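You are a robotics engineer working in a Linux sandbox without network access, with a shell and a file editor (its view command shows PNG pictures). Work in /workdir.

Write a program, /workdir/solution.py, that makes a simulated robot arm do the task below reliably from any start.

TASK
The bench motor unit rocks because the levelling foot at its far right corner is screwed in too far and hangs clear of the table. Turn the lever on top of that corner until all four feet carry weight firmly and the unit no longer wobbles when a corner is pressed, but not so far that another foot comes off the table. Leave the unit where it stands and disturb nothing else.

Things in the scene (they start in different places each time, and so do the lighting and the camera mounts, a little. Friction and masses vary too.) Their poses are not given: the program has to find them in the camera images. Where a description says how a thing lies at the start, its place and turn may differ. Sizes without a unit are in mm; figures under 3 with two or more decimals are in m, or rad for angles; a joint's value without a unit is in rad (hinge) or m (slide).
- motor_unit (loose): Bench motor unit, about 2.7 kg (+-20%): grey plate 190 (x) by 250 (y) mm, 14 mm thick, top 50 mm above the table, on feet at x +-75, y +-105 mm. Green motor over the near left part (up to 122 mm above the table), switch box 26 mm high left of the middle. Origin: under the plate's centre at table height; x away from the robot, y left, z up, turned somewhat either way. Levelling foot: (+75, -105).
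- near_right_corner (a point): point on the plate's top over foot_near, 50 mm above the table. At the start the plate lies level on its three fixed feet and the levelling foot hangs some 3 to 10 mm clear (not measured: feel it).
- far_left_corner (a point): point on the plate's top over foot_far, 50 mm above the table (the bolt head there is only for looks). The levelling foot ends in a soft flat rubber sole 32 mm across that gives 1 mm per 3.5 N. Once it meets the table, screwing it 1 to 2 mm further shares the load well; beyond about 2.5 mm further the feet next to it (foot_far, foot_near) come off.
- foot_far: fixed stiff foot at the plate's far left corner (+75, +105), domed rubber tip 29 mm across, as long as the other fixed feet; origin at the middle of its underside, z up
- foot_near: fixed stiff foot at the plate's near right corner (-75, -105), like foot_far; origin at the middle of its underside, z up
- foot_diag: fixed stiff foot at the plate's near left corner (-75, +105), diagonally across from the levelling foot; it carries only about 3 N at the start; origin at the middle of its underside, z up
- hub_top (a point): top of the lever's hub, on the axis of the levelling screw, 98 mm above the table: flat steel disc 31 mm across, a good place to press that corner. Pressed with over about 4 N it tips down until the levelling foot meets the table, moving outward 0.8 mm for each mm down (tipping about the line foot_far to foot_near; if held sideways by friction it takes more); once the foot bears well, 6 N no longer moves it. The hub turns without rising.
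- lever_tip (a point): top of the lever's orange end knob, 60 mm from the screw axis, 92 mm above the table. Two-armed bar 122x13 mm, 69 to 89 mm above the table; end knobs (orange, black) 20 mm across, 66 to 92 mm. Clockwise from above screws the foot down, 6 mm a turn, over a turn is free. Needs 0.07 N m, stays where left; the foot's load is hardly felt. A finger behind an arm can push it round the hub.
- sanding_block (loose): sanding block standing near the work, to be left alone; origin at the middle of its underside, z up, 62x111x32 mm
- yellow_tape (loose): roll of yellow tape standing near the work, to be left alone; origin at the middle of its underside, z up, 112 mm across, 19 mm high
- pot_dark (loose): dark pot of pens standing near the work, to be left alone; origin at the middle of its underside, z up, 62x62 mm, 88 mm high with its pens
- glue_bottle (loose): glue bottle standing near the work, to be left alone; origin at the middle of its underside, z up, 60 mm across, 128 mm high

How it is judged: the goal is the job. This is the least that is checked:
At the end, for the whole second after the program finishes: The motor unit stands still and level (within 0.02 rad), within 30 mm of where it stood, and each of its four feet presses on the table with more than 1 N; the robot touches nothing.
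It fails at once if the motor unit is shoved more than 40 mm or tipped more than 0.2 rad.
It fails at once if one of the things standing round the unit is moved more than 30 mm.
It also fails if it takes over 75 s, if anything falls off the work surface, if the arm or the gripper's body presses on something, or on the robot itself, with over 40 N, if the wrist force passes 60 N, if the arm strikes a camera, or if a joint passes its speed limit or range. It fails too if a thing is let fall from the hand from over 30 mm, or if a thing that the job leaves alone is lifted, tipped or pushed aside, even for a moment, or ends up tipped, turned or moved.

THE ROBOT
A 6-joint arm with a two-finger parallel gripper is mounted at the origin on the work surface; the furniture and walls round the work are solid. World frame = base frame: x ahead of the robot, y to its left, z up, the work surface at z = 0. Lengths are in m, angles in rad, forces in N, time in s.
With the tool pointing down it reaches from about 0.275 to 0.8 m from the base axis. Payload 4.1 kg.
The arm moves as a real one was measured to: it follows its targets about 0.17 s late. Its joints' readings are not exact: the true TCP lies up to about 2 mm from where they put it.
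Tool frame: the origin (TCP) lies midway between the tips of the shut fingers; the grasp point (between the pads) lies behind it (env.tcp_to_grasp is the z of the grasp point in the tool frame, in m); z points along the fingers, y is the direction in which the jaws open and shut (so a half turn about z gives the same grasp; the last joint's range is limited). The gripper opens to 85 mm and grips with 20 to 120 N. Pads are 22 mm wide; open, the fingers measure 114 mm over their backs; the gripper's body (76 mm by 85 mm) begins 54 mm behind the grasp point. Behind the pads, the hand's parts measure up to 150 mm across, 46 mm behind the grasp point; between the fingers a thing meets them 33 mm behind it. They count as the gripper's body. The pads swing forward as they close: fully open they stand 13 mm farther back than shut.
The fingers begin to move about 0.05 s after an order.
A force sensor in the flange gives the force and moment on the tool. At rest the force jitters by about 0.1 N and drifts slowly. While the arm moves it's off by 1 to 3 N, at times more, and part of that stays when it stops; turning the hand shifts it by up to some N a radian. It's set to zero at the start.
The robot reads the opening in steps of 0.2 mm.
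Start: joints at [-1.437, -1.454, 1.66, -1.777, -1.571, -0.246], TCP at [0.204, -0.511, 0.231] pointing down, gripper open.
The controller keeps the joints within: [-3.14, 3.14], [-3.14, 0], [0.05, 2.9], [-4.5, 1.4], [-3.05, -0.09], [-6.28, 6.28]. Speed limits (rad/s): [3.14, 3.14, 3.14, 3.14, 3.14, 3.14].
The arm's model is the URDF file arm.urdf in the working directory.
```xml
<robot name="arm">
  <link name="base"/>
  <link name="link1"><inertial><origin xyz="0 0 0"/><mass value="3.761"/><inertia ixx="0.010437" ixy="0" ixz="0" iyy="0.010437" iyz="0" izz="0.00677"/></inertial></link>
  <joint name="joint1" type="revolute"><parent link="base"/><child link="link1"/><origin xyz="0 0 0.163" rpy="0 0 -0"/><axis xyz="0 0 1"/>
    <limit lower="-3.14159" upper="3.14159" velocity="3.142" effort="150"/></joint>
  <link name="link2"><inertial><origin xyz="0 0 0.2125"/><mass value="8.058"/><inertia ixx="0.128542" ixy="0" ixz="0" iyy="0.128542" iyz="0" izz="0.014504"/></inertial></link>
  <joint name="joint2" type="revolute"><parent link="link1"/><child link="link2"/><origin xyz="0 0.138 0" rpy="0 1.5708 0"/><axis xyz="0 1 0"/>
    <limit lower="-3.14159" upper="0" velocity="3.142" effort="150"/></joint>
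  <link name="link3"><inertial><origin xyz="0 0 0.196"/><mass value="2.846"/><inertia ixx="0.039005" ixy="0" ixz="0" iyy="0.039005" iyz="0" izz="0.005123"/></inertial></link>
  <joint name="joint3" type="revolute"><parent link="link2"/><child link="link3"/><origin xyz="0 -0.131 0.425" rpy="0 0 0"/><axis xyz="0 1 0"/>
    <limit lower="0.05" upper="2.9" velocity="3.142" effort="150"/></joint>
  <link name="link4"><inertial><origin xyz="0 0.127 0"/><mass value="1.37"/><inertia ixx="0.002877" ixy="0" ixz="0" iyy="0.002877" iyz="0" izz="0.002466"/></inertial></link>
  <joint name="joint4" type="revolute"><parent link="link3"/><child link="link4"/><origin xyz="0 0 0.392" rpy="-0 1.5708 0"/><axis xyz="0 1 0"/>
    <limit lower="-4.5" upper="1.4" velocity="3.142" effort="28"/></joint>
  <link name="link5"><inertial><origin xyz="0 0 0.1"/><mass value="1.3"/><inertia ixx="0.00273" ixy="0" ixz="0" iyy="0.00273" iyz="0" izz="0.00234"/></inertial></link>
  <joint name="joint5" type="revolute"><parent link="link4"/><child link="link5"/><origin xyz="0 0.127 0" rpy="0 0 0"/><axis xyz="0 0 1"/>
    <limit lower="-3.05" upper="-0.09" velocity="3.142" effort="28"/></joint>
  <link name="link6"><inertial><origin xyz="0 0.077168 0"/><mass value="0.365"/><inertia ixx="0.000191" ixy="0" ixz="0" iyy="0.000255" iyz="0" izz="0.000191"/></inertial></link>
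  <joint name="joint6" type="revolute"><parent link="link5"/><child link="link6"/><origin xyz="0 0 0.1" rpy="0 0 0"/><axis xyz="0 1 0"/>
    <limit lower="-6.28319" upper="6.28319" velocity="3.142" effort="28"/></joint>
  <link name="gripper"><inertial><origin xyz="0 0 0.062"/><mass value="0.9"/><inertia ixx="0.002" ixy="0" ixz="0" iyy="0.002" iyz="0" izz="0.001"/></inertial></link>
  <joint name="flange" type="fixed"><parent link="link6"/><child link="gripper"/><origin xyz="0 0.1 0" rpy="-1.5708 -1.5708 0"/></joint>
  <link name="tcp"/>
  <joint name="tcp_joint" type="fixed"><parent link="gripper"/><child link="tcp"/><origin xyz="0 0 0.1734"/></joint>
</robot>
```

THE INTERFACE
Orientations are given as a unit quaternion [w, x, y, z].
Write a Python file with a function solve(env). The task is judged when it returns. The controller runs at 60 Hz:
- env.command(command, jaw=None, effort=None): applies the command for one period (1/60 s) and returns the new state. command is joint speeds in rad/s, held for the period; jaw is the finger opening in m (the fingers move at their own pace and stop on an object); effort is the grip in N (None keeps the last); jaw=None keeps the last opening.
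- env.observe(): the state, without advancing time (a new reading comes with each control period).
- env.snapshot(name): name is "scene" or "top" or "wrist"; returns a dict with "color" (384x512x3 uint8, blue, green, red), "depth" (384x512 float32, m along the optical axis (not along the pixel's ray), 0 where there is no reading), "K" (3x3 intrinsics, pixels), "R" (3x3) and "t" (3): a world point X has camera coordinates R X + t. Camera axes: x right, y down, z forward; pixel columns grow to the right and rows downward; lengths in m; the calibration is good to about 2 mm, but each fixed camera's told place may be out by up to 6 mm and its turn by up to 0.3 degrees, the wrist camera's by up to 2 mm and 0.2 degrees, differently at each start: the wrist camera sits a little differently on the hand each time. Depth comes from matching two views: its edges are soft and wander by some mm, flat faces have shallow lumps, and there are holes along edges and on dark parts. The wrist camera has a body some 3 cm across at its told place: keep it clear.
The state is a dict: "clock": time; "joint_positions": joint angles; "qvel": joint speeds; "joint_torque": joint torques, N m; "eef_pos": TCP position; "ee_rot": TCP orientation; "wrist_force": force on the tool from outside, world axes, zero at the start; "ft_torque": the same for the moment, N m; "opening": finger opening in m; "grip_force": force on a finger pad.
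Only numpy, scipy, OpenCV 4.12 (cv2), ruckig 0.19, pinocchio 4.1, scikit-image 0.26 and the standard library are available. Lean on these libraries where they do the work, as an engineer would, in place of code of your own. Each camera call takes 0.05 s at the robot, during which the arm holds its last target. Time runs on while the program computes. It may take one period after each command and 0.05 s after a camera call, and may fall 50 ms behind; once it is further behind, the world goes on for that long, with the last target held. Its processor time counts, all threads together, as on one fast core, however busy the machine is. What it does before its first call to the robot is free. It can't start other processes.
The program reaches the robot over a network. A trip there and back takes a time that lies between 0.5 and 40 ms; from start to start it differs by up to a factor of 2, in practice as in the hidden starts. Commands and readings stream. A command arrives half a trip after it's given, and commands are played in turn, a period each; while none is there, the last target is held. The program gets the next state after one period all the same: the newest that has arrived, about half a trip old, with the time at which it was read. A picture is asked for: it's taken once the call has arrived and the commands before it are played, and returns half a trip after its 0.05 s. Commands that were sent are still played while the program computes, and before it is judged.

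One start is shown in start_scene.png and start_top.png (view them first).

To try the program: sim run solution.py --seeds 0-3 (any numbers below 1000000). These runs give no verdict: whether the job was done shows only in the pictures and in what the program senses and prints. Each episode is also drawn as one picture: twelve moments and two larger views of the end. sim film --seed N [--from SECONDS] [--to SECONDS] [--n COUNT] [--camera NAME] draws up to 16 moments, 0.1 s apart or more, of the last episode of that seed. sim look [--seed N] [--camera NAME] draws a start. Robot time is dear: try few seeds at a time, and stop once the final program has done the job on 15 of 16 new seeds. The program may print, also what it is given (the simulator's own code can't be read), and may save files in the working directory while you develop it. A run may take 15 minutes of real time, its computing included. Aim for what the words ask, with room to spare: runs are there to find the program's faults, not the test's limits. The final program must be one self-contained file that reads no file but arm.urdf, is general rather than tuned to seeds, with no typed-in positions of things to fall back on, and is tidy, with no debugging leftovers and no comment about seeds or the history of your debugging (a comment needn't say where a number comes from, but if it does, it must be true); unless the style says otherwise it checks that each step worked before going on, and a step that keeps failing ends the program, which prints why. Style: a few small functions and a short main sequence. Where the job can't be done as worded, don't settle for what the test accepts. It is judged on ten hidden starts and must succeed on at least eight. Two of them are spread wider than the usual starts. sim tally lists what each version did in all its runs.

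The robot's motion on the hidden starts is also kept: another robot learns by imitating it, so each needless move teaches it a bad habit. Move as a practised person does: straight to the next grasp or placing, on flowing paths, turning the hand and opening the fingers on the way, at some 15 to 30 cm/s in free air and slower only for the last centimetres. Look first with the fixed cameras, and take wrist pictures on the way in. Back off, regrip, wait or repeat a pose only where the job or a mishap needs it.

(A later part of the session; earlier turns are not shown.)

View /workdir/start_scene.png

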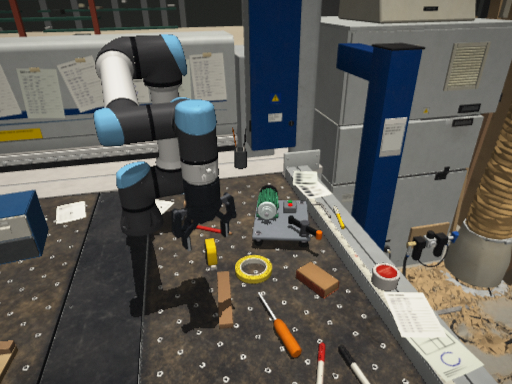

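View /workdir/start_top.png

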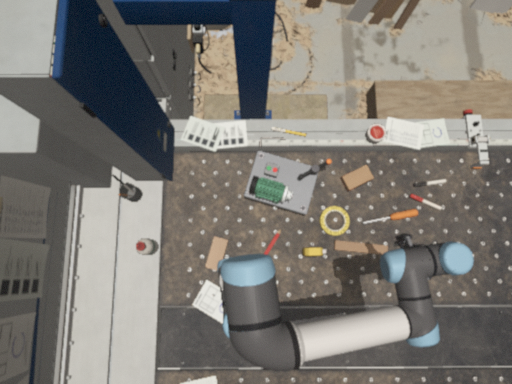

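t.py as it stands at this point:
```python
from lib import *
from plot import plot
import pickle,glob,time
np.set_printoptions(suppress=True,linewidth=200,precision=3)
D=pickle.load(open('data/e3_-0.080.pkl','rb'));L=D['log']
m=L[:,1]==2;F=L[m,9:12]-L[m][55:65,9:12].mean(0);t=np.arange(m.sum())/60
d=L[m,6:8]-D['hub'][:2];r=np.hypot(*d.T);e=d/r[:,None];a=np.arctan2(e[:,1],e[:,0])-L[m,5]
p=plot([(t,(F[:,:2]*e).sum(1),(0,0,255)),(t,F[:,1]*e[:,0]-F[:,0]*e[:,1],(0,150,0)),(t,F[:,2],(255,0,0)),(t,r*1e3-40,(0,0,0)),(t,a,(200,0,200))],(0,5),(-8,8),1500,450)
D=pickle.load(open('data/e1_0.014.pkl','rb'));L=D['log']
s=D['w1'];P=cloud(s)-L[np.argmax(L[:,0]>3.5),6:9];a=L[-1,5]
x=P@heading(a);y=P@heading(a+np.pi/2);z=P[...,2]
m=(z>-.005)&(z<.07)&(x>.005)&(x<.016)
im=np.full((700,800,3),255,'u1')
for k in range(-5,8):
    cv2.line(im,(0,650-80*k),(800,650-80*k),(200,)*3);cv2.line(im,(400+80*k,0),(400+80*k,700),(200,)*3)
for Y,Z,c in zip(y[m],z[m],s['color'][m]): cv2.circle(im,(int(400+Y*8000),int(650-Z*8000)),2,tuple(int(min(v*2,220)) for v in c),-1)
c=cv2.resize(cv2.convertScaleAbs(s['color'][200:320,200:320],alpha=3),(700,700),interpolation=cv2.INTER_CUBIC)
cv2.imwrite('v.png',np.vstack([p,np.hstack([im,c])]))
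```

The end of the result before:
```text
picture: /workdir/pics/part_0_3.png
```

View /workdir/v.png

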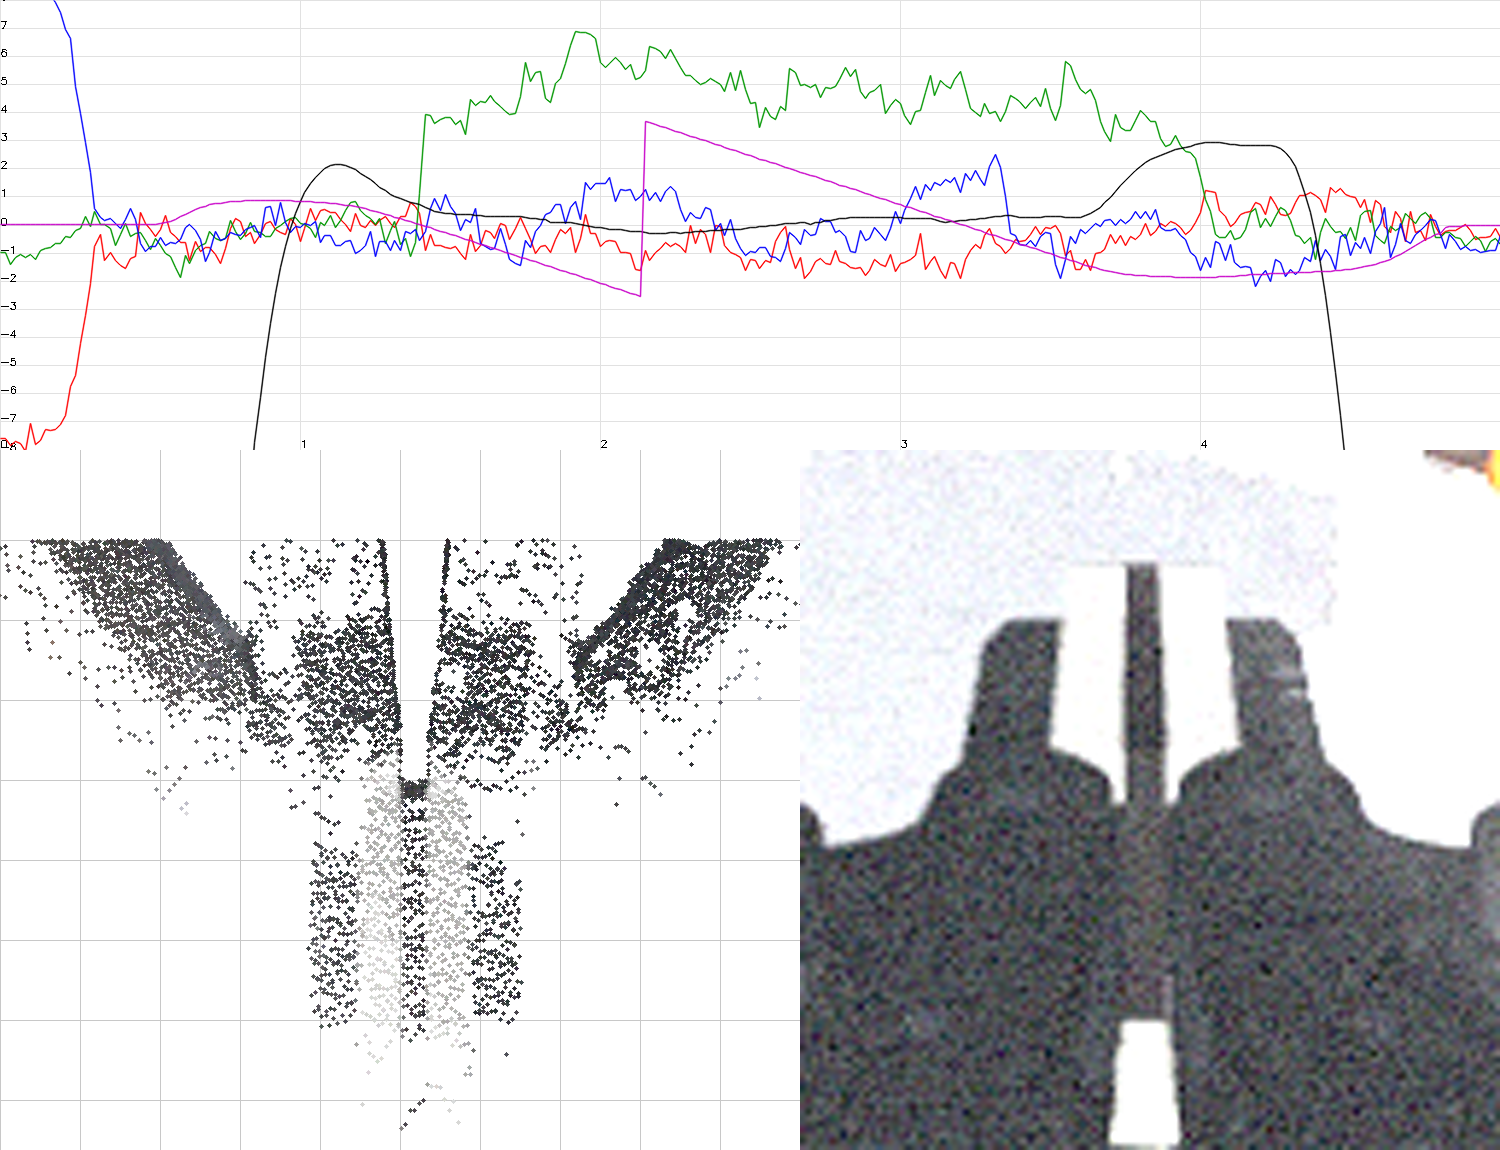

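```bash
cd /workdir; cat > solution.py <<'E'
"""Level the motor unit: feel how far its levelling foot hangs clear by pressing the hub,
push the lever round with the shut fingers, then press again to check the result."""
import cv2
import numpy as np
import pinocchio as pin
from scipy.optimize import least_squares

DT = 1 / 60
UP = np.array([0.0, 0.0, 1.0])

# The unit, in its own frame.
PLATE_SIZE = (0.190, 0.250)
PLATE_TOP = 0.050
SCREW = (0.075, -0.105)
HUB_TOP = 0.098
HUB_RADIUS = 0.0155
PITCH = 0.006             # foot travel per turn
OUTWARD_PER_DOWN = 0.78   # path of the hub as the unit tips
TIPPING_FORCE = 3.2       # tips the unit while the foot hangs clear
SOLE_STIFFNESS = 3500.0
STAND_STIFFNESS = 12000.0  # felt at the hub while the unit does not tip

# The job.
PRELOAD = 0.0015          # how far to screw on once the sole meets the table
PRELOAD_TOLERANCE = 0.0005
ATTEMPTS = 4

# The hand.
LOOK_HEIGHT = 0.085       # fingertips above the hub for the wrist picture
PRESS_OFFSET = 0.008      # puts the fingertips' inner edge near the screw axis
PRESS_FORCE = 11.5
PRESS_DEPTH = 0.018
PUSH_RADIUS = 0.044       # between hub and knob
PUSH_DEPTH = 0.023        # fingertips below the hub's top
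PUSH_TRAIL = 0.45         # angle by which the fingers' middle trails the arm they push
BUMP_FORCE = 25.0


class Mishap(Exception):
    """A step did not work."""


def heading(angle):
    return np.array([np.cos(angle), np.sin(angle), 0.0])


class Arm:
    """Moves the shut, downward-pointing hand along rounded paths through queued waypoints."""

    def __init__(self, env):
        self.model = pin.buildModelFromUrdf("arm.urdf")
        self.data = self.model.createData()
        self.tcp = self.model.getFrameId("tcp")
        self.env = env
        self.state = env.observe()
        self.q = np.array(self.state["joint_positions"])
        frame = self._frame(self.q)
        self.pose = np.r_[frame.translation, np.arctan2(frame.rotation[1, 0], frame.rotation[0, 0])]
        self.queue = []

    def _frame(self, q):
        pin.framesForwardKinematics(self.model, self.data, q)
        return self.data.oMf[self.tcp]

    def _step(self, pose):
        rotation = pin.rpy.rpyToMatrix(np.pi, 0.0, pose[3])
        q = self.q.copy()
        for _ in range(2):
            frame = self._frame(q)
            error = np.r_[pose[:3] - frame.translation, pin.log3(rotation @ frame.rotation.T)]
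            jacobian = pin.computeFrameJacobian(self.model, self.data, q, self.tcp, pin.LOCAL_WORLD_ALIGNED)
            q += np.linalg.solve(jacobian, error)
        if np.abs(q - self.q).max() / DT > 2.5:
            raise Mishap("the path leaves the arm's reach")
        self.state = self.env.command((q - self.q) / DT, jaw=0.0, effort=40.0)
        self.q, self.pose = q, pose

    def via(self, point, speed, yaw=None):
        """Queue a waypoint."""
        if yaw is None:
            yaw = self.queue[-1][0][3] if self.queue else self.pose[3]
        self.queue.append((np.r_[point, yaw], speed))

    def follow(self, blend=0.25, force_limit=BUMP_FORCE):
        """Move through the queued waypoints, yielding the state of each period."""
        poses = np.array([self.pose] + [pose for pose, _ in self.queue])
        speeds = [speed for _, speed in self.queue]
        self.queue = []
        times = np.r_[0, np.cumsum(np.linalg.norm(np.diff(poses[:, :3], axis=0), axis=1) / speeds)]
        window = np.hanning(round(blend / DT) + 2)[1:-1]
        ticks = np.arange(2 - len(window), times[-1] / DT + len(window)) * DT
        path = [np.convolve(np.interp(ticks, times, axis), window / window.sum(), "valid") for axis in poses.T]
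        for pose in np.transpose(path):
            self._step(pose)
            if np.linalg.norm(self.state["wrist_force"]) > force_limit:
                raise Mishap("the hand met unexpected resistance")
            yield self.state

    def go(self, **options):
        for _ in self.follow(**options):
            pass

    def lift(self):
        """Finish the queued waypoints and rise clear of the unit."""
        x, y, z = self.queue[-1][0][:3] if self.queue else self.pose[:3]
        self.via([x, y, max(z, HUB_TOP + LOOK_HEIGHT)], 0.2)
        self.go(force_limit=np.inf)


def world_points(shot):
    """The world point of each pixel, NaN where there is no depth."""
    K, depth = shot["K"], np.where(shot["depth"] > 0, shot["depth"], np.nan)
    v, u = np.indices(depth.shape)
    points = np.dstack([(u - K[0, 2]) / K[0, 0] * depth, (v - K[1, 2]) / K[1, 1] * depth, depth])
    return (points - shot["t"]) @ shot["R"]


def find_unit(shot):
    """Match the plate's outline in the top picture: rough hub top, and the heading in which it tips."""
    cell = 0.004
    xs, ys = np.arange(0.1, 0.95, cell), np.arange(-0.6, 0.6, cell)
    grid = np.dstack([*np.meshgrid(xs, ys, indexing="ij"), np.full((len(xs), len(ys)), PLATE_TOP)])
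    pixels = ((grid @ shot["R"].T + shot["t"]) @ shot["K"].T).astype(np.float32)
    height = cv2.remap(world_points(shot)[..., 2].astype(np.float32),
                       pixels[..., :2] / pixels[..., 2:], None, cv2.INTER_NEAREST)
    height -= np.median(height[np.abs(height) < 0.02])
    raised = ((height > 0.8 * PLATE_TOP) & (height < 0.135)).astype(np.float32)

    half = 45
    x, y = np.mgrid[-half:half + 1, -half:half + 1] * cell
    matches = []
    for yaw in np.radians(np.arange(-60, 61, 3)):
        c, s = np.cos(yaw), np.sin(yaw)
        outside = np.maximum(abs(c * x + s * y) - PLATE_SIZE[0] / 2, abs(c * y - s * x) - PLATE_SIZE[1] / 2)
        plate, margin = outside < 0, (outside > 0) & (outside < 0.016)
        template = (plate / plate.sum() - 0.5 * margin / margin.sum()).astype(np.float32)
        _, score, _, (j, i) = cv2.minMaxLoc(cv2.matchTemplate(raised, template, cv2.TM_CCORR))
        matches.append((score, yaw, xs[i + half], ys[j + half]))
    score, yaw, *centre = max(matches)
    if score < 0.6:
        raise Mishap("the motor unit is not seen from above")
    hub = np.r_[centre, HUB_TOP] + SCREW[0] * heading(yaw) + SCREW[1] * heading(yaw + np.pi / 2)
    return hub, yaw + np.arctan2(-SCREW[0], -SCREW[1])


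def find_lever(shot, guess):
    """The hub's top and the bar's heading (either arm) in a wrist picture."""
    points = world_points(shot)
    z = points[..., 2]
    distance = np.hypot(points[..., 0] - guess[0], points[..., 1] - guess[1])
    lever = (distance < 0.1) & (z > HUB_TOP - 0.025) & (z < HUB_TOP + 0.015)
    middle = lever & (distance < 0.04)
    if middle.sum() < 300:
        raise Mishap("the lever is not seen")
    top = middle & (np.abs(z - np.percentile(z[middle], 85)) < 0.003)
    _, labels = cv2.connectedComponents(top.astype(np.uint8), connectivity=4)
    disc = labels == np.bincount(labels[top], minlength=2)[1:].argmax() + 1
    centre, radius = cv2.minEnclosingCircle(points[disc][:, :2].astype(np.float32))
    if abs(radius - HUB_RADIUS) > 0.003:
        raise Mishap("the hub is not seen whole")
    hub = np.r_[centre, np.median(z[disc])]

    spokes = (points[lever & (z > hub[2] - 0.016)] - hub) @ [1, 1j, 0]
    spokes = spokes[(abs(spokes) > 0.025) & (abs(spokes) < 0.072)]
    if len(spokes) < 100:
        raise Mishap("the lever's arms are not seen")
    return hub, np.angle(np.sum(spokes ** 2)) / 2


def fit_press(depth, force):
    """Fit force against depth: nothing until the touch, a steep rise to the force the unit holds,
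    a level stretch while it tips (the travel), then the sole's spring. Returns touch, hold, travel."""
    def misfit(p):
        bias, touch, hold, travel = p
        past = depth - touch
        sole = SOLE_STIFFNESS * np.maximum(past - hold / STAND_STIFFNESS - travel, 0)
        return bias + np.clip(STAND_STIFFNESS * past, 0, hold) + sole - force

    bounds = [-5, -0.01, 1, 0], [5, PRESS_DEPTH + 0.005, force.max(), 2 * PRESS_DEPTH]
    starts = [[0, touch, TIPPING_FORCE, max(depth[-1] - touch - 0.003, 1e-4)]
              for touch in (-0.002, 0.0, 0.002, 0.004)]
    fits = [least_squares(misfit, start, bounds=bounds, x_scale=[1, 3e-4, 1, 3e-4], ftol=1e-3) for start in starts]
    best = min(fits, key=lambda fit: fit.cost)
    if np.std(best.fun) > 1.2:
        raise Mishap("the press did not feel like the hub")
    return best.x[1:]


def look(arm, guess, outward):
    """Come in above the hub, turning the hand on the way, and locate the lever."""
    arm.via(guess + LOOK_HEIGHT * UP, 0.28, yaw=outward)
    arm.go(blend=0.5)
    if arm.state["opening"] > 0.004:
        raise Mishap("the fingers did not shut")
    return find_lever(arm.env.snapshot("wrist"), guess)


def feel_gap(arm, hub, outward):
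    """Press the hub along the way it tips. Returns the foot's clearance (negative once
    it bears) and the hub's top as touched, and queues the way back off the hub."""
    down = OUTWARD_PER_DOWN * heading(outward) - UP
    spot = hub + PRESS_OFFSET * heading(outward)
    arm.via(spot - 0.014 * down, 0.18)
    arm.via(spot - 0.005 * down, 0.05)
    arm.via(spot + PRESS_DEPTH * down, 0.010)
    depth, force = [], []
    for state in arm.follow():
        offset = state["eef_pos"] - spot
        if offset[2] < 0.0045 and np.hypot(*offset[:2]) < PRESS_DEPTH:
            depth.append(-offset[2])
            force.append(-state["wrist_force"] @ down)
            if force[-1] - np.median(force[:10]) > PRESS_FORCE:
                break
    else:
        raise Mishap("pressing the hub met no firm stop")
    touch, hold, travel = fit_press(np.array(depth), np.array(force) - np.median(force[:10]))
    arm.via(spot + (touch - 0.001) * down, 0.04)
    arm.via(spot + (touch - 0.010) * down, 0.12)

    # The fingertips' edge lies a little nearer the tipping line than the foot, so it travels less.
    gap = 1.05 * travel if travel > 0.001 else travel - (hold - TIPPING_FORCE) / SOLE_STIFFNESS
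    print(f"hub holds {hold:.1f} N, then tips {travel * 1e3:.1f} mm: foot clearance {gap * 1e3:+.2f} mm")
    return gap, hub - touch * UP


def turn_lever(arm, hub, bar, outward, advance):
    """Screw the foot down by `advance` (up if negative), circling the hub with the fingers
    behind one arm, and queue the way back up."""
    def around(angle, height):
        return hub + PUSH_RADIUS * heading(angle) + height * UP

    behind = np.sign(advance)
    bar = max(bar, bar + np.pi, key=lambda angle: np.cos(angle + behind * np.pi / 2 - outward))
    end = bar + behind * PUSH_TRAIL - 2 * np.pi * advance / PITCH
    arm.via(around(bar + behind * 1.5, 0.010), 0.18)
    for angle in np.linspace(bar + behind * 1.1, end, 120):
        arm.via(around(angle, -PUSH_DEPTH), 0.12)
    arm.go()
    arm.via(around(end, -PUSH_DEPTH + 0.005), 0.06)
    arm.via(around(end + behind * 0.1, 0.014), 0.18)


def solve(env):
    arm = Arm(env)
    hub = gap = None
    for _ in range(ATTEMPTS):
        try:
            if hub is None:
                hub, outward = find_unit(env.snapshot("top"))
            hub, bar = look(arm, hub, outward)
            if gap is None:
                gap, hub = feel_gap(arm, hub, outward)
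            turn_lever(arm, hub, bar, outward, gap + PRELOAD)
            gap, hub = feel_gap(arm, hub, outward)
        except Mishap as mishap:
            print(f"step failed: {mishap}")
            gap = None
            arm.lift()
            continue
        if abs(gap + PRELOAD) < PRELOAD_TOLERANCE:
            print("done: the levelling foot bears its share")
            break
    else:
        print(f"giving up: the foot could not be confirmed as set in {ATTEMPTS} attempts")
    arm.lift()
E
cat > t.py <<'E'
from solution import *
import pickle,glob,time
np.set_printoptions(suppress=True,linewidth=200,precision=4)
for k in range(6):
    s=pickle.load(open(f'data/g{k}.pkl','rb'))['top'];t=time.process_time();h,o=find_unit(s);print(h,o+np.arctan2(75,105),time.process_time()-t)
for f in sorted(glob.glob('data/e1*')):
    D=pickle.load(open(f,'rb'))
    for d in([0,0,0],[.015,.01,0],[-.015,0,0]):print(find_lever(D['w0'],D['hub']+d))
for f in sorted(glob.glob('data/e[23]*')):
    D=pickle.load(open(f,'rb'));L=D['log'];o=D['o'];print(f)
    tags=[1,5] if 'e2' in f else range(1,70,10)
    for i,k in enumerate(tags):
        m=L[:,1]==k;F=-L[m,9:12]@(.78*o-UP);x=(D['hub'][2]-L[m,8]);g=x>-.0045;F=F[g];x=x[g];F-=np.median(F[:10])
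        n=np.argmax(F>min(11.5,F.max()-.1))+1
        t=time.process_time();touch,hold,tr=fit_press(x[:n],F[:n]);t=time.process_time()-t
        gap=1.05*tr if tr>.001 else tr-(hold-3.2)/3500
        adv=np.r_[0,np.cumsum(D.get('turn',[0]))][i]
        print(np.array([touch*1e3,hold,tr*1e3,gap*1e3,(gap+adv)*1e3,t]))
E
python t.py
```

```text
[ 0.5825 -0.104   0.098 ] 0.15707963267948966 0.06242204600000001
[ 0.5724 -0.0849  0.098 ] 0.05235987755982985 0.052804721
[0.5636 0.014  0.098 ] 0.2617993877991494 0.04834772200000015
[ 0.5697 -0.2714  0.098 ] -0.15707963267948966 0.05119359000000001
[ 0.5494 -0.0728  0.098 ] -0.05235987755982985 0.04765842099999995
[ 0.583 -0.041  0.098] 0.0 0.06361737599999984
(array([ 0.5732, -0.0796,  0.1004]), np.float64(-1.054635935750023))
(array([ 0.5732, -0.0796,  0.1004]), np.float64(-1.054635935750023))
(array([ 0.5732, -0.0796,  0.1004]), np.float64(-1.054635935750023))
(array([ 0.5678, -0.2721,  0.0988]), np.float64(-0.10340398072435744))
(array([ 0.5678, -0.2721,  0.0988]), np.float64(-0.10340398072435744))
(array([ 0.5678, -0.2721,  0.0988]), np.float64(-0.10340398072435744))
(array([0.5712, 0.0093, 0.0994]), np.float64(0.8761063226160722))
(array([0.5712, 0.0093, 0.0994]), np.float64(0.8761063226160722))
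(array([0.5712, 0.0093, 0.0994]), np.float64(0.8761063226160722))
data/e2_-0.080.pkl
[2.2541 3.0115 7.4634 7.8366 7.8366 0.0822]
[2.2183 3.1359 7.4453 7.8175 7.8175 0.0596]
data/e2_-0.272.pkl
[0.5486 3.5856 2.4646 2.5879 2.5879 0.1122]
[0.4276 3.2819 2.5704 2.6989 2.6989 0.0465]
data/e2_0.009.pkl
[1.1675 2.8425 6.0029 6.303  6.303  0.0246]
[1.0653 3.6352 6.1247 6.4309 6.4309 0.0154]
data/e3_-0.080.pkl
[2.1459 2.4048 7.4295 7.801  7.801  0.0103]
[ 2.2253  3.3527  0.0005 -0.0431  7.7451  0.0075]
[ 1.9484  7.2336  0.0031 -1.1493  7.6381  0.0065]
[ 1.7041 10.5396  0.0052 -2.0918  7.6046  0.0071]
[ 1.426  11.3494  0.0015 -2.3269  8.3237  0.007 ]
[ 1.1716 10.9575  0.0008 -2.2156  9.4249  0.0085]
[ 0.9027 12.0884  0.0008 -2.5388 10.0011  0.009 ]
data/e3_-0.272.pkl
[0.4773 3.6111 2.5196 2.6456 2.6456 0.0151]
[0.3644 1.7984 0.1835 0.5839 2.8928 0.0102]
[ 0.308   6.2224  0.0082 -0.8554  2.4616  0.0087]
[ 0.0768  9.3554  0.027  -1.7317  2.585   0.0066]
[-0.1498 11.4524  0.0017 -2.3561  2.895   0.0071]
[-0.4421 11.5963  0.     -2.399   3.8655  0.0077]
[-0.722  11.4795  0.0022 -2.3634  4.8918  0.0083]
```

```bash
cd /workdir; sed -i 's/^PRESS_FORCE = 11.5/PRESS_FORCE = 12.5/; s/1.05 \* travel/1.04 * travel/' solution.py; sim run solution.py --seeds 10-13
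```

```text
seed 10: ran (12.95 s)
  peaks (forces smoothed over 0.04 s; joint_speed as a share of its limit): {'wrist_N': 12.94, 'joint_speed': 0.17}
  printed:
    hub holds 2.5 N, then tips 4.8 mm: foot clearance +5.00 mm
    hub holds 7.9 N, then tips 0.0 mm: foot clearance -1.30 mm
    done: the levelling foot bears its share
seed 11: ran (13.97 s)
  peaks (forces smoothed over 0.04 s; joint_speed as a share of its limit): {'wrist_N': 12.11, 'joint_speed': 0.17}
  printed:
    hub holds 3.9 N, then tips 6.9 mm: foot clearance +7.13 mm
    hub holds 9.7 N, then tips 0.0 mm: foot clearance -1.85 mm
    done: the levelling foot bears its share
seed 12: ran (14.28 s)
  peaks (forces smoothed over 0.04 s; joint_speed as a share of its limit): {'wrist_N': 12.93, 'joint_speed': 0.2}
  printed:
    hub holds 2.8 N, then tips 6.1 mm: foot clearance +6.30 mm
    hub holds 8.0 N, then tips 0.0 mm: foot clearance -1.36 mm
    done: the levelling foot bears its share
seed 13: ran (14.98 s)
  peaks (forces smoothed over 0.04 s; joint_speed as a share of its limit): {'wrist_N': 12.67, 'joint_speed': 0.19}
  printed:
    hub holds 3.8 N, then tips 7.4 mm: foot clearance +7.72 mm
    hub holds 9.7 N, then tips 0.0 mm: foot clearance -1.85 mm
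    done: the levelling foot bears its share
seed 10 drawn, picture: /workdir/pics/film_18_10.png
seed 11 drawn, picture: /workdir/pics/film_18_11.png
seed 12 drawn, picture: /workdir/pics/film_18_12.png
seed 13 drawn, picture: /workdir/pics/film_18_13.png
4 run
```

```bash
cd /workdir; sim film --seed 13 --from 3 --to 15 --n 16 --camera wrist
```

View /workdir/pics/film_18_13.png

```text
picture: /workdir/pics/part_1_13.png
```

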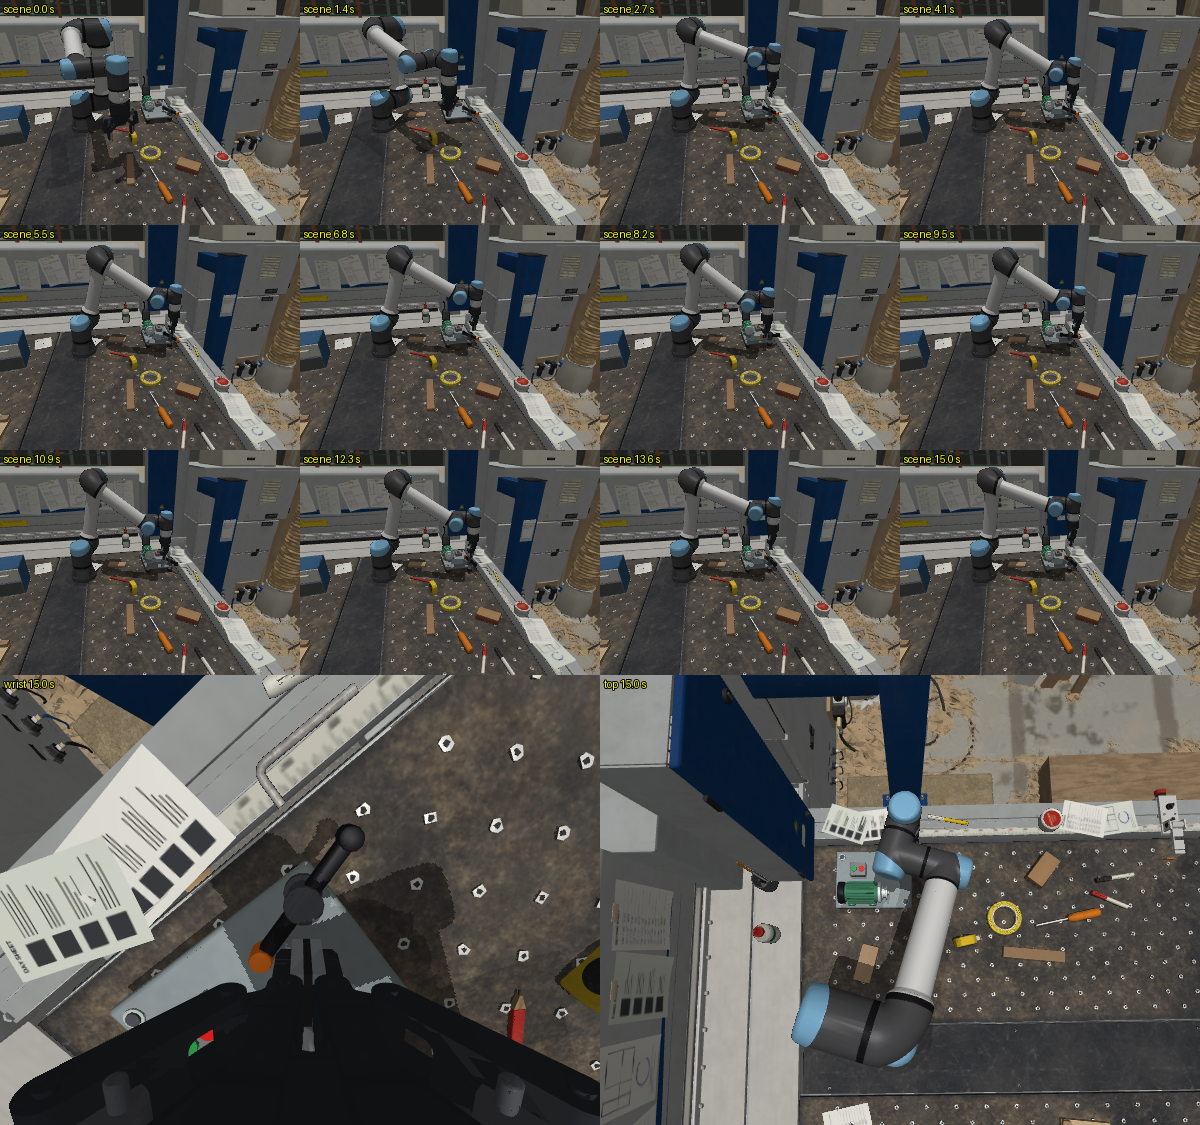

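View /workdir/pics/part_1_13.png

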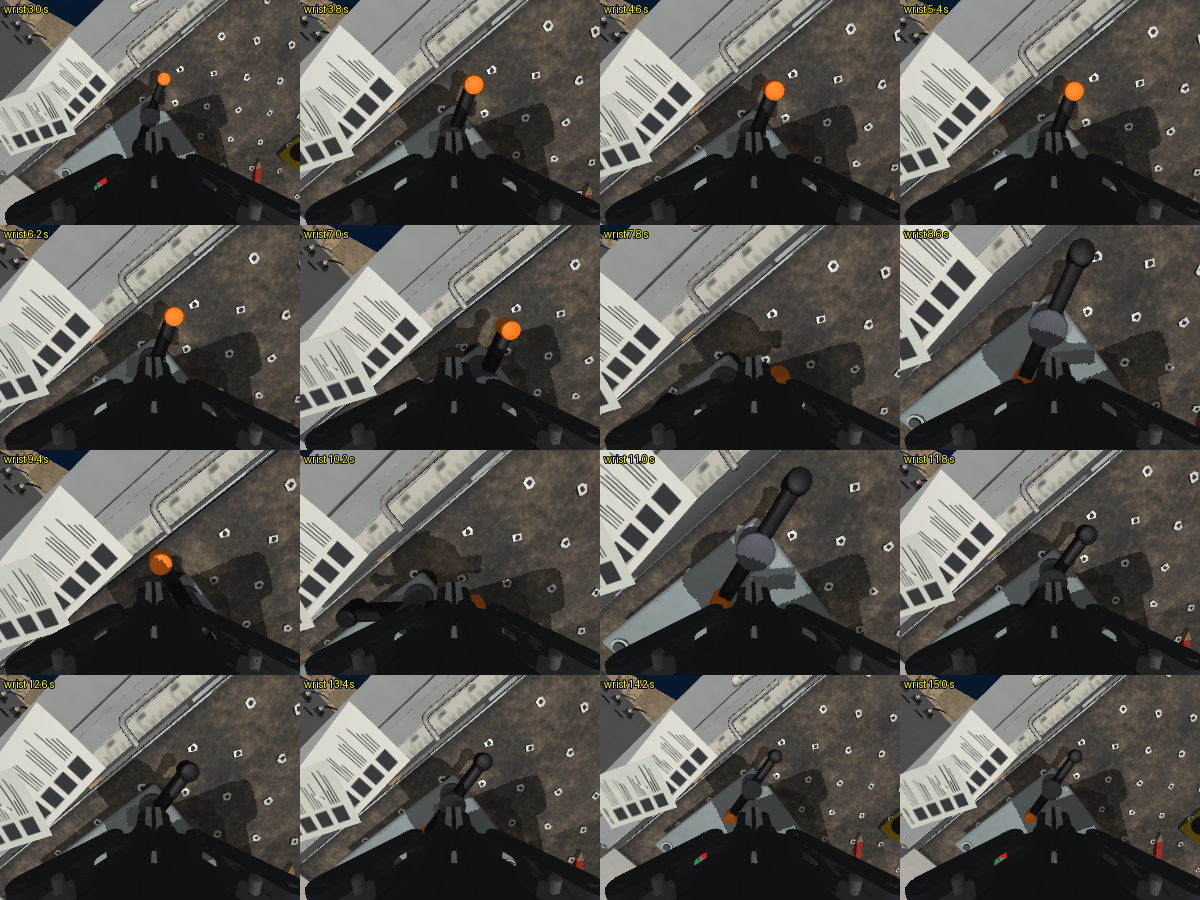

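```bash
cd /workdir; sed -i 's/^TIPPING_FORCE = 3.2 /TIPPING_FORCE = 3.4 /' solution.py
cat solution.py > inj.py; cat >> inj.py <<'E'
_t,_s,_f=turn_lever,solve,find_lever
n=[0]
def turn_lever(arm,hub,bar,o,adv):
    if n[0]==0: e=.0016 if hub[1]>-.05 else -.002; adv+=e; print('inject',e)
    n[0]+=1; _t(arm,hub,bar,o,adv)
def find_lever(s,g):
    r=_f(s,g);n.append(r[0]);print('hub',r[0].round(4));return r
def solve(env):
    _s(env); find_lever(env.snapshot('wrist'),n[-1])
E
sim run inj.py --seeds 1-3
```

```text
seed 1: ran (19.71 s)
  peaks (forces smoothed over 0.04 s; joint_speed as a share of its limit): {'wrist_N': 13.19, 'joint_speed': 0.2}
  printed:
    hub [0.5708 0.0098 0.0994]
    hub holds 3.4 N, then tips 5.9 mm: foot clearance +6.15 mm
    inject 0.0016
    hub holds 12.6 N, then tips 0.0 mm: foot clearance -2.62 mm
    hub [0.5705 0.01   0.1   ]
    hub holds 9.0 N, then tips 0.0 mm: foot clearance -1.55 mm
    done: the levelling foot bears its share
    hub [0.5708 0.0097 0.0996]
seed 2: ran (16.37 s)
  peaks (forces smoothed over 0.04 s; joint_speed as a share of its limit): {'wrist_N': 13.59, 'joint_speed': 0.17}
  printed:
    hub [ 0.5682 -0.2717  0.0988]
    hub holds 3.6 N, then tips 2.6 mm: foot clearance +2.73 mm
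    inject -0.002
    hub holds 3.1 N, then tips 0.5 mm: foot clearance +0.62 mm
    hub [ 0.568  -0.2714  0.0988]
    hub holds 9.2 N, then tips 0.0 mm: foot clearance -1.64 mm
    done: the levelling foot bears its share
    hub [ 0.5681 -0.2708  0.099 ]
seed 3: ran (19.94 s)
  peaks (forces smoothed over 0.04 s; joint_speed as a share of its limit): {'wrist_N': 13.14, 'joint_speed': 0.18}
  printed:
    hub [ 0.5743 -0.0794  0.1004]
    hub holds 2.7 N, then tips 7.6 mm: foot clearance +7.93 mm
    inject -0.002
    hub holds 3.2 N, then tips 0.2 mm: foot clearance +0.26 mm
    hub [ 0.5743 -0.0799  0.1003]
    hub holds 8.3 N, then tips 0.0 mm: foot clearance -1.37 mm
    done: the levelling foot bears its share
    hub [ 0.5743 -0.0792  0.1006]
seed 1 drawn, picture: /workdir/pics/film_21_1.png
seed 2 drawn, picture: /workdir/pics/film_21_2.png
seed 3 drawn, picture: /workdir/pics/film_21_3.png
3 run
```

```bash
cd /workdir; sim run solution.py --seeds 100-107 | grep -v -e printed -e drawn; sim run solution.py --seeds 108-115 | grep -v -e printed: ; sim tally
```

```text
seed 100: ran (11.86 s)
  peaks (forces smoothed over 0.04 s; joint_speed as a share of its limit): {'wrist_N': 12.98, 'joint_speed': 0.19}
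    hub holds 3.0 N, then tips 2.0 mm: foot clearance +2.12 mm
    hub holds 8.4 N, then tips 0.0 mm: foot clearance -1.43 mm
    done: the levelling foot bears its share
seed 101: ran (13.87 s)
  peaks (forces smoothed over 0.04 s; joint_speed as a share of its limit): {'wrist_N': 12.94, 'joint_speed': 0.18}
    hub holds 3.6 N, then tips 6.0 mm: foot clearance +6.29 mm
    hub holds 9.5 N, then tips 0.0 mm: foot clearance -1.72 mm
    done: the levelling foot bears its share
seed 102: ran (12.37 s)
  peaks (forces smoothed over 0.04 s; joint_speed as a share of its limit): {'wrist_N': 13.32, 'joint_speed': 0.17}
    hub holds 3.1 N, then tips 3.8 mm: foot clearance +3.99 mm
    hub holds 8.5 N, then tips 0.0 mm: foot clearance -1.44 mm
    done: the levelling foot bears its share
seed 103: ran (12.48 s)
  peaks (forces smoothed over 0.04 s; joint_speed as a share of its limit): {'wrist_N': 13.19, 'joint_speed': 0.19}
    hub holds 2.5 N, then tips 2.9 mm: foot clearance +3.07 mm
    hub holds 8.6 N, then tips 0.0 mm: foot clearance -1.48 mm
    done: the levelling foot bears its share
seed 104: ran (13.37 s)
  peaks (forces smoothed over 0.04 s; joint_speed as a share of its limit): {'wrist_N': 12.91, 'joint_speed': 0.17}
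    hub holds 3.8 N, then tips 5.6 mm: foot clearance +5.78 mm
    hub holds 9.4 N, then tips 0.0 mm: foot clearance -1.69 mm
    done: the levelling foot bears its share
seed 105: ran (13.67 s)
  peaks (forces smoothed over 0.04 s; joint_speed as a share of its limit): {'wrist_N': 12.91, 'joint_speed': 0.18}
    hub holds 2.4 N, then tips 5.5 mm: foot clearance +5.71 mm
    hub holds 8.4 N, then tips 0.0 mm: foot clearance -1.43 mm
    done: the levelling foot bears its share
seed 106: ran (11.94 s)
  peaks (forces smoothed over 0.04 s; joint_speed as a share of its limit): {'wrist_N': 12.57, 'joint_speed': 0.19}
    hub holds 3.0 N, then tips 2.2 mm: foot clearance +2.28 mm
    hub holds 8.0 N, then tips 0.0 mm: foot clearance -1.28 mm
    done: the levelling foot bears its share
seed 107: ran (14.22 s)
  peaks (forces smoothed over 0.04 s; joint_speed as a share of its limit): {'wrist_N': 12.83, 'joint_speed': 0.19}
    hub holds 2.9 N, then tips 6.5 mm: foot clearance +6.79 mm
    hub holds 9.2 N, then tips 0.0 mm: foot clearance -1.65 mm
    done: the levelling foot bears its share
8 run
seed 108: ran (14.25 s)
  peaks (forces smoothed over 0.04 s; joint_speed as a share of its limit): {'wrist_N': 13.0, 'joint_speed': 0.18}
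    hub holds 2.3 N, then tips 6.4 mm: foot clearance +6.64 mm
    hub holds 8.0 N, then tips 0.0 mm: foot clearance -1.30 mm
    done: the levelling foot bears its share
seed 109: ran (13.03 s)
  peaks (forces smoothed over 0.04 s; joint_speed as a share of its limit): {'wrist_N': 13.04, 'joint_speed': 0.18}
    hub holds 2.6 N, then tips 4.4 mm: foot clearance +4.56 mm
    hub holds 8.8 N, then tips 0.0 mm: foot clearance -1.48 mm
    done: the levelling foot bears its share
seed 110: ran (14.55 s)
  peaks (forces smoothed over 0.04 s; joint_speed as a share of its limit): {'wrist_N': 13.51, 'joint_speed': 0.19}
    hub holds 3.9 N, then tips 6.6 mm: foot clearance +6.84 mm
    hub holds 10.1 N, then tips 0.0 mm: foot clearance -1.90 mm
    done: the levelling foot bears its share
seed 111: ran (12.28 s)
  peaks (forces smoothed over 0.04 s; joint_speed as a share of its limit): {'wrist_N': 13.05, 'joint_speed': 0.18}
    hub holds 2.5 N, then tips 3.3 mm: foot clearance +3.41 mm
    hub holds 8.0 N, then tips 0.0 mm: foot clearance -1.26 mm
    done: the levelling foot bears its share
seed 112: ran (14.62 s)
  peaks (forces smoothed over 0.04 s; joint_speed as a share of its limit): {'wrist_N': 12.31, 'joint_speed': 0.18}
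    hub holds 3.1 N, then tips 7.5 mm: foot clearance +7.80 mm
    hub holds 9.1 N, then tips 0.0 mm: foot clearance -1.59 mm
    done: the levelling foot bears its share
seed 113: ran (13.25 s)
  peaks (forces smoothed over 0.04 s; joint_speed as a share of its limit): {'wrist_N': 12.37, 'joint_speed': 0.18}
    hub holds 3.9 N, then tips 5.3 mm: foot clearance +5.47 mm
    hub holds 10.2 N, then tips 0.0 mm: foot clearance -1.94 mm
    done: the levelling foot bears its share
seed 114: ran (14.12 s)
  peaks (forces smoothed over 0.04 s; joint_speed as a share of its limit): {'wrist_N': 12.71, 'joint_speed': 0.17}
    hub holds 3.7 N, then tips 7.1 mm: foot clearance +7.43 mm
    hub holds 9.4 N, then tips 0.0 mm: foot clearance -1.67 mm
    done: the levelling foot bears its share
seed 115: ran (12.32 s)
  peaks (forces smoothed over 0.04 s; joint_speed as a share of its limit): {'wrist_N': 12.78, 'joint_speed': 0.16}
    hub holds 3.0 N, then tips 4.9 mm: foot clearance +5.14 mm
    hub holds 8.5 N, then tips 0.0 mm: foot clearance -1.43 mm
    done: the levelling foot bears its share
seed 108 drawn, picture: /workdir/pics/film_37_108.png
seed 109 drawn, picture: /workdir/pics/film_37_109.png
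seed 110 drawn, picture: /workdir/pics/film_37_110.png
seed 111 drawn, picture: /workdir/pics/film_37_111.png
seed 112 drawn, picture: /workdir/pics/film_37_112.png
seed 113 drawn, picture: /workdir/pics/film_37_113.png
seed 114 drawn, picture: /workdir/pics/film_37_114.png
seed 115 drawn, picture: /workdir/pics/film_37_115.png
8 run
version 1, grab.py: 6 runs, on seeds 0-5; peak wrist force 0 N, highest fall 0 mm, largest shift of a thing to be left alone 1 mm
version 2, e1.py: 3 runs, on seeds 1-3; peak wrist force 1 N, highest fall 0 mm, largest shift of a thing to be left alone 0 mm
version 3, e2.py: 3 runs, on seeds 1-3; peak wrist force 12 N, highest fall 0 mm, largest shift of a thing to be left alone 1 mm
version 4, e3.py: 2 runs, on seeds 2-3; peak wrist force 18 N, highest fall 0 mm, largest shift of a thing to be left alone 1 mm
version 5, solution.py: 4 runs, on seeds 10-13; peak wrist force 13 N, highest fall 0 mm, largest shift of a thing to be left alone 1 mm
version 6, inj.py: 3 runs, on seeds 1-3; peak wrist force 14 N, highest fall 0 mm, largest shift of a thing to be left alone 1 mm
version 7, solution.py as it stands: 16 runs, on seeds 100-115; peak wrist force 14 N, highest fall 0 mm, largest shift of a thing to be left alone 1 mm
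```

View /workdir/pics/film_37_113.png

```bash
cd /workdir; rm -rf data __pycache__ e?.py e?_main.py grab.py inj.py lib.py plot.py t.py v*.py v.png; ls
```

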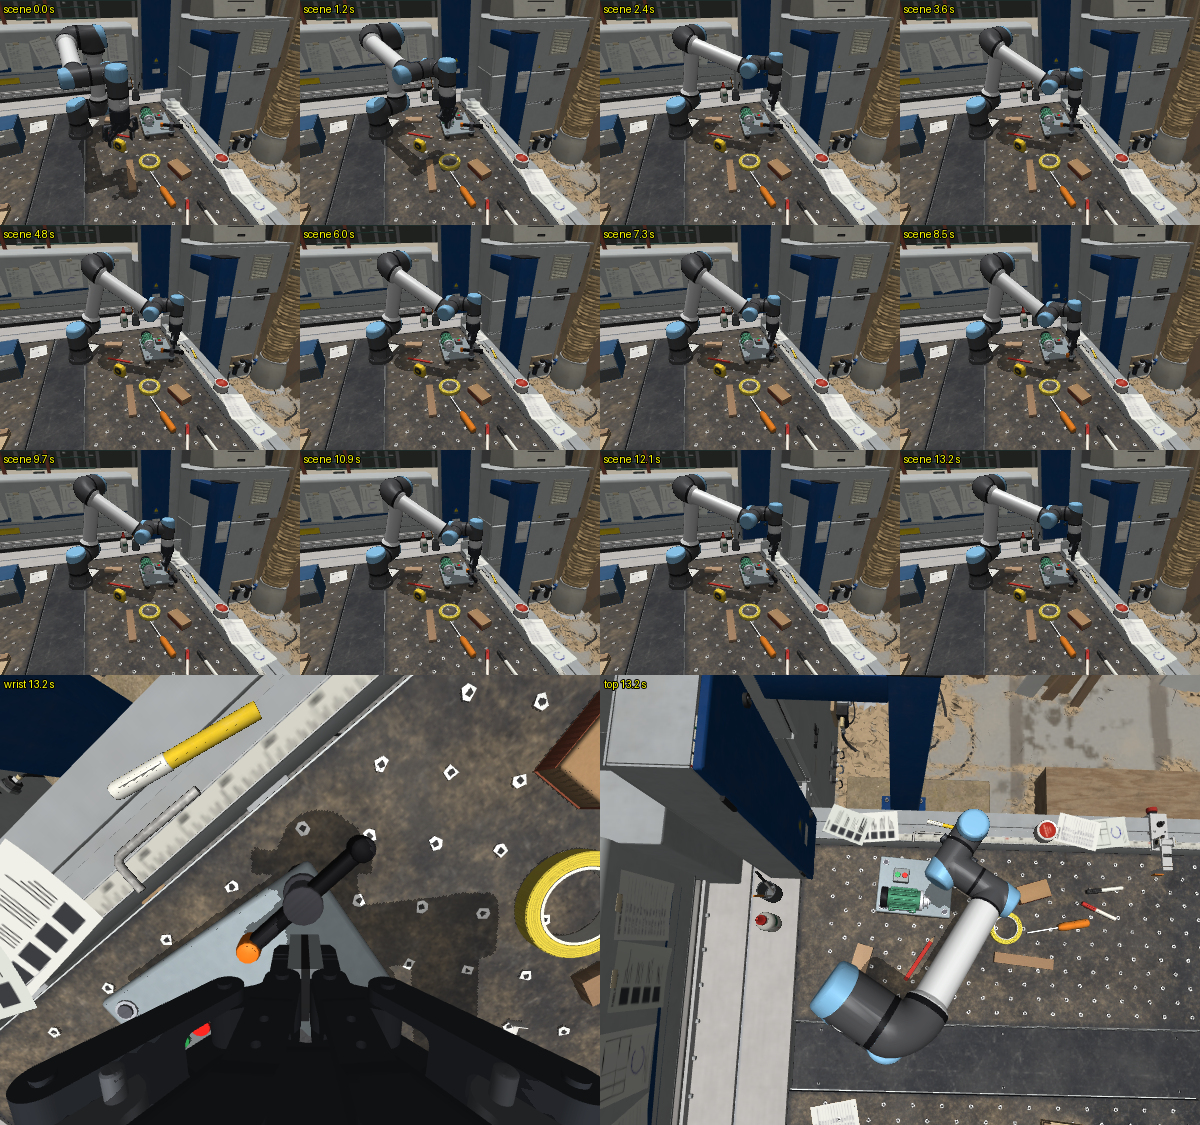

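```text
arm.urdf
pics
solution.py
start_scene.png
start_top.png
```

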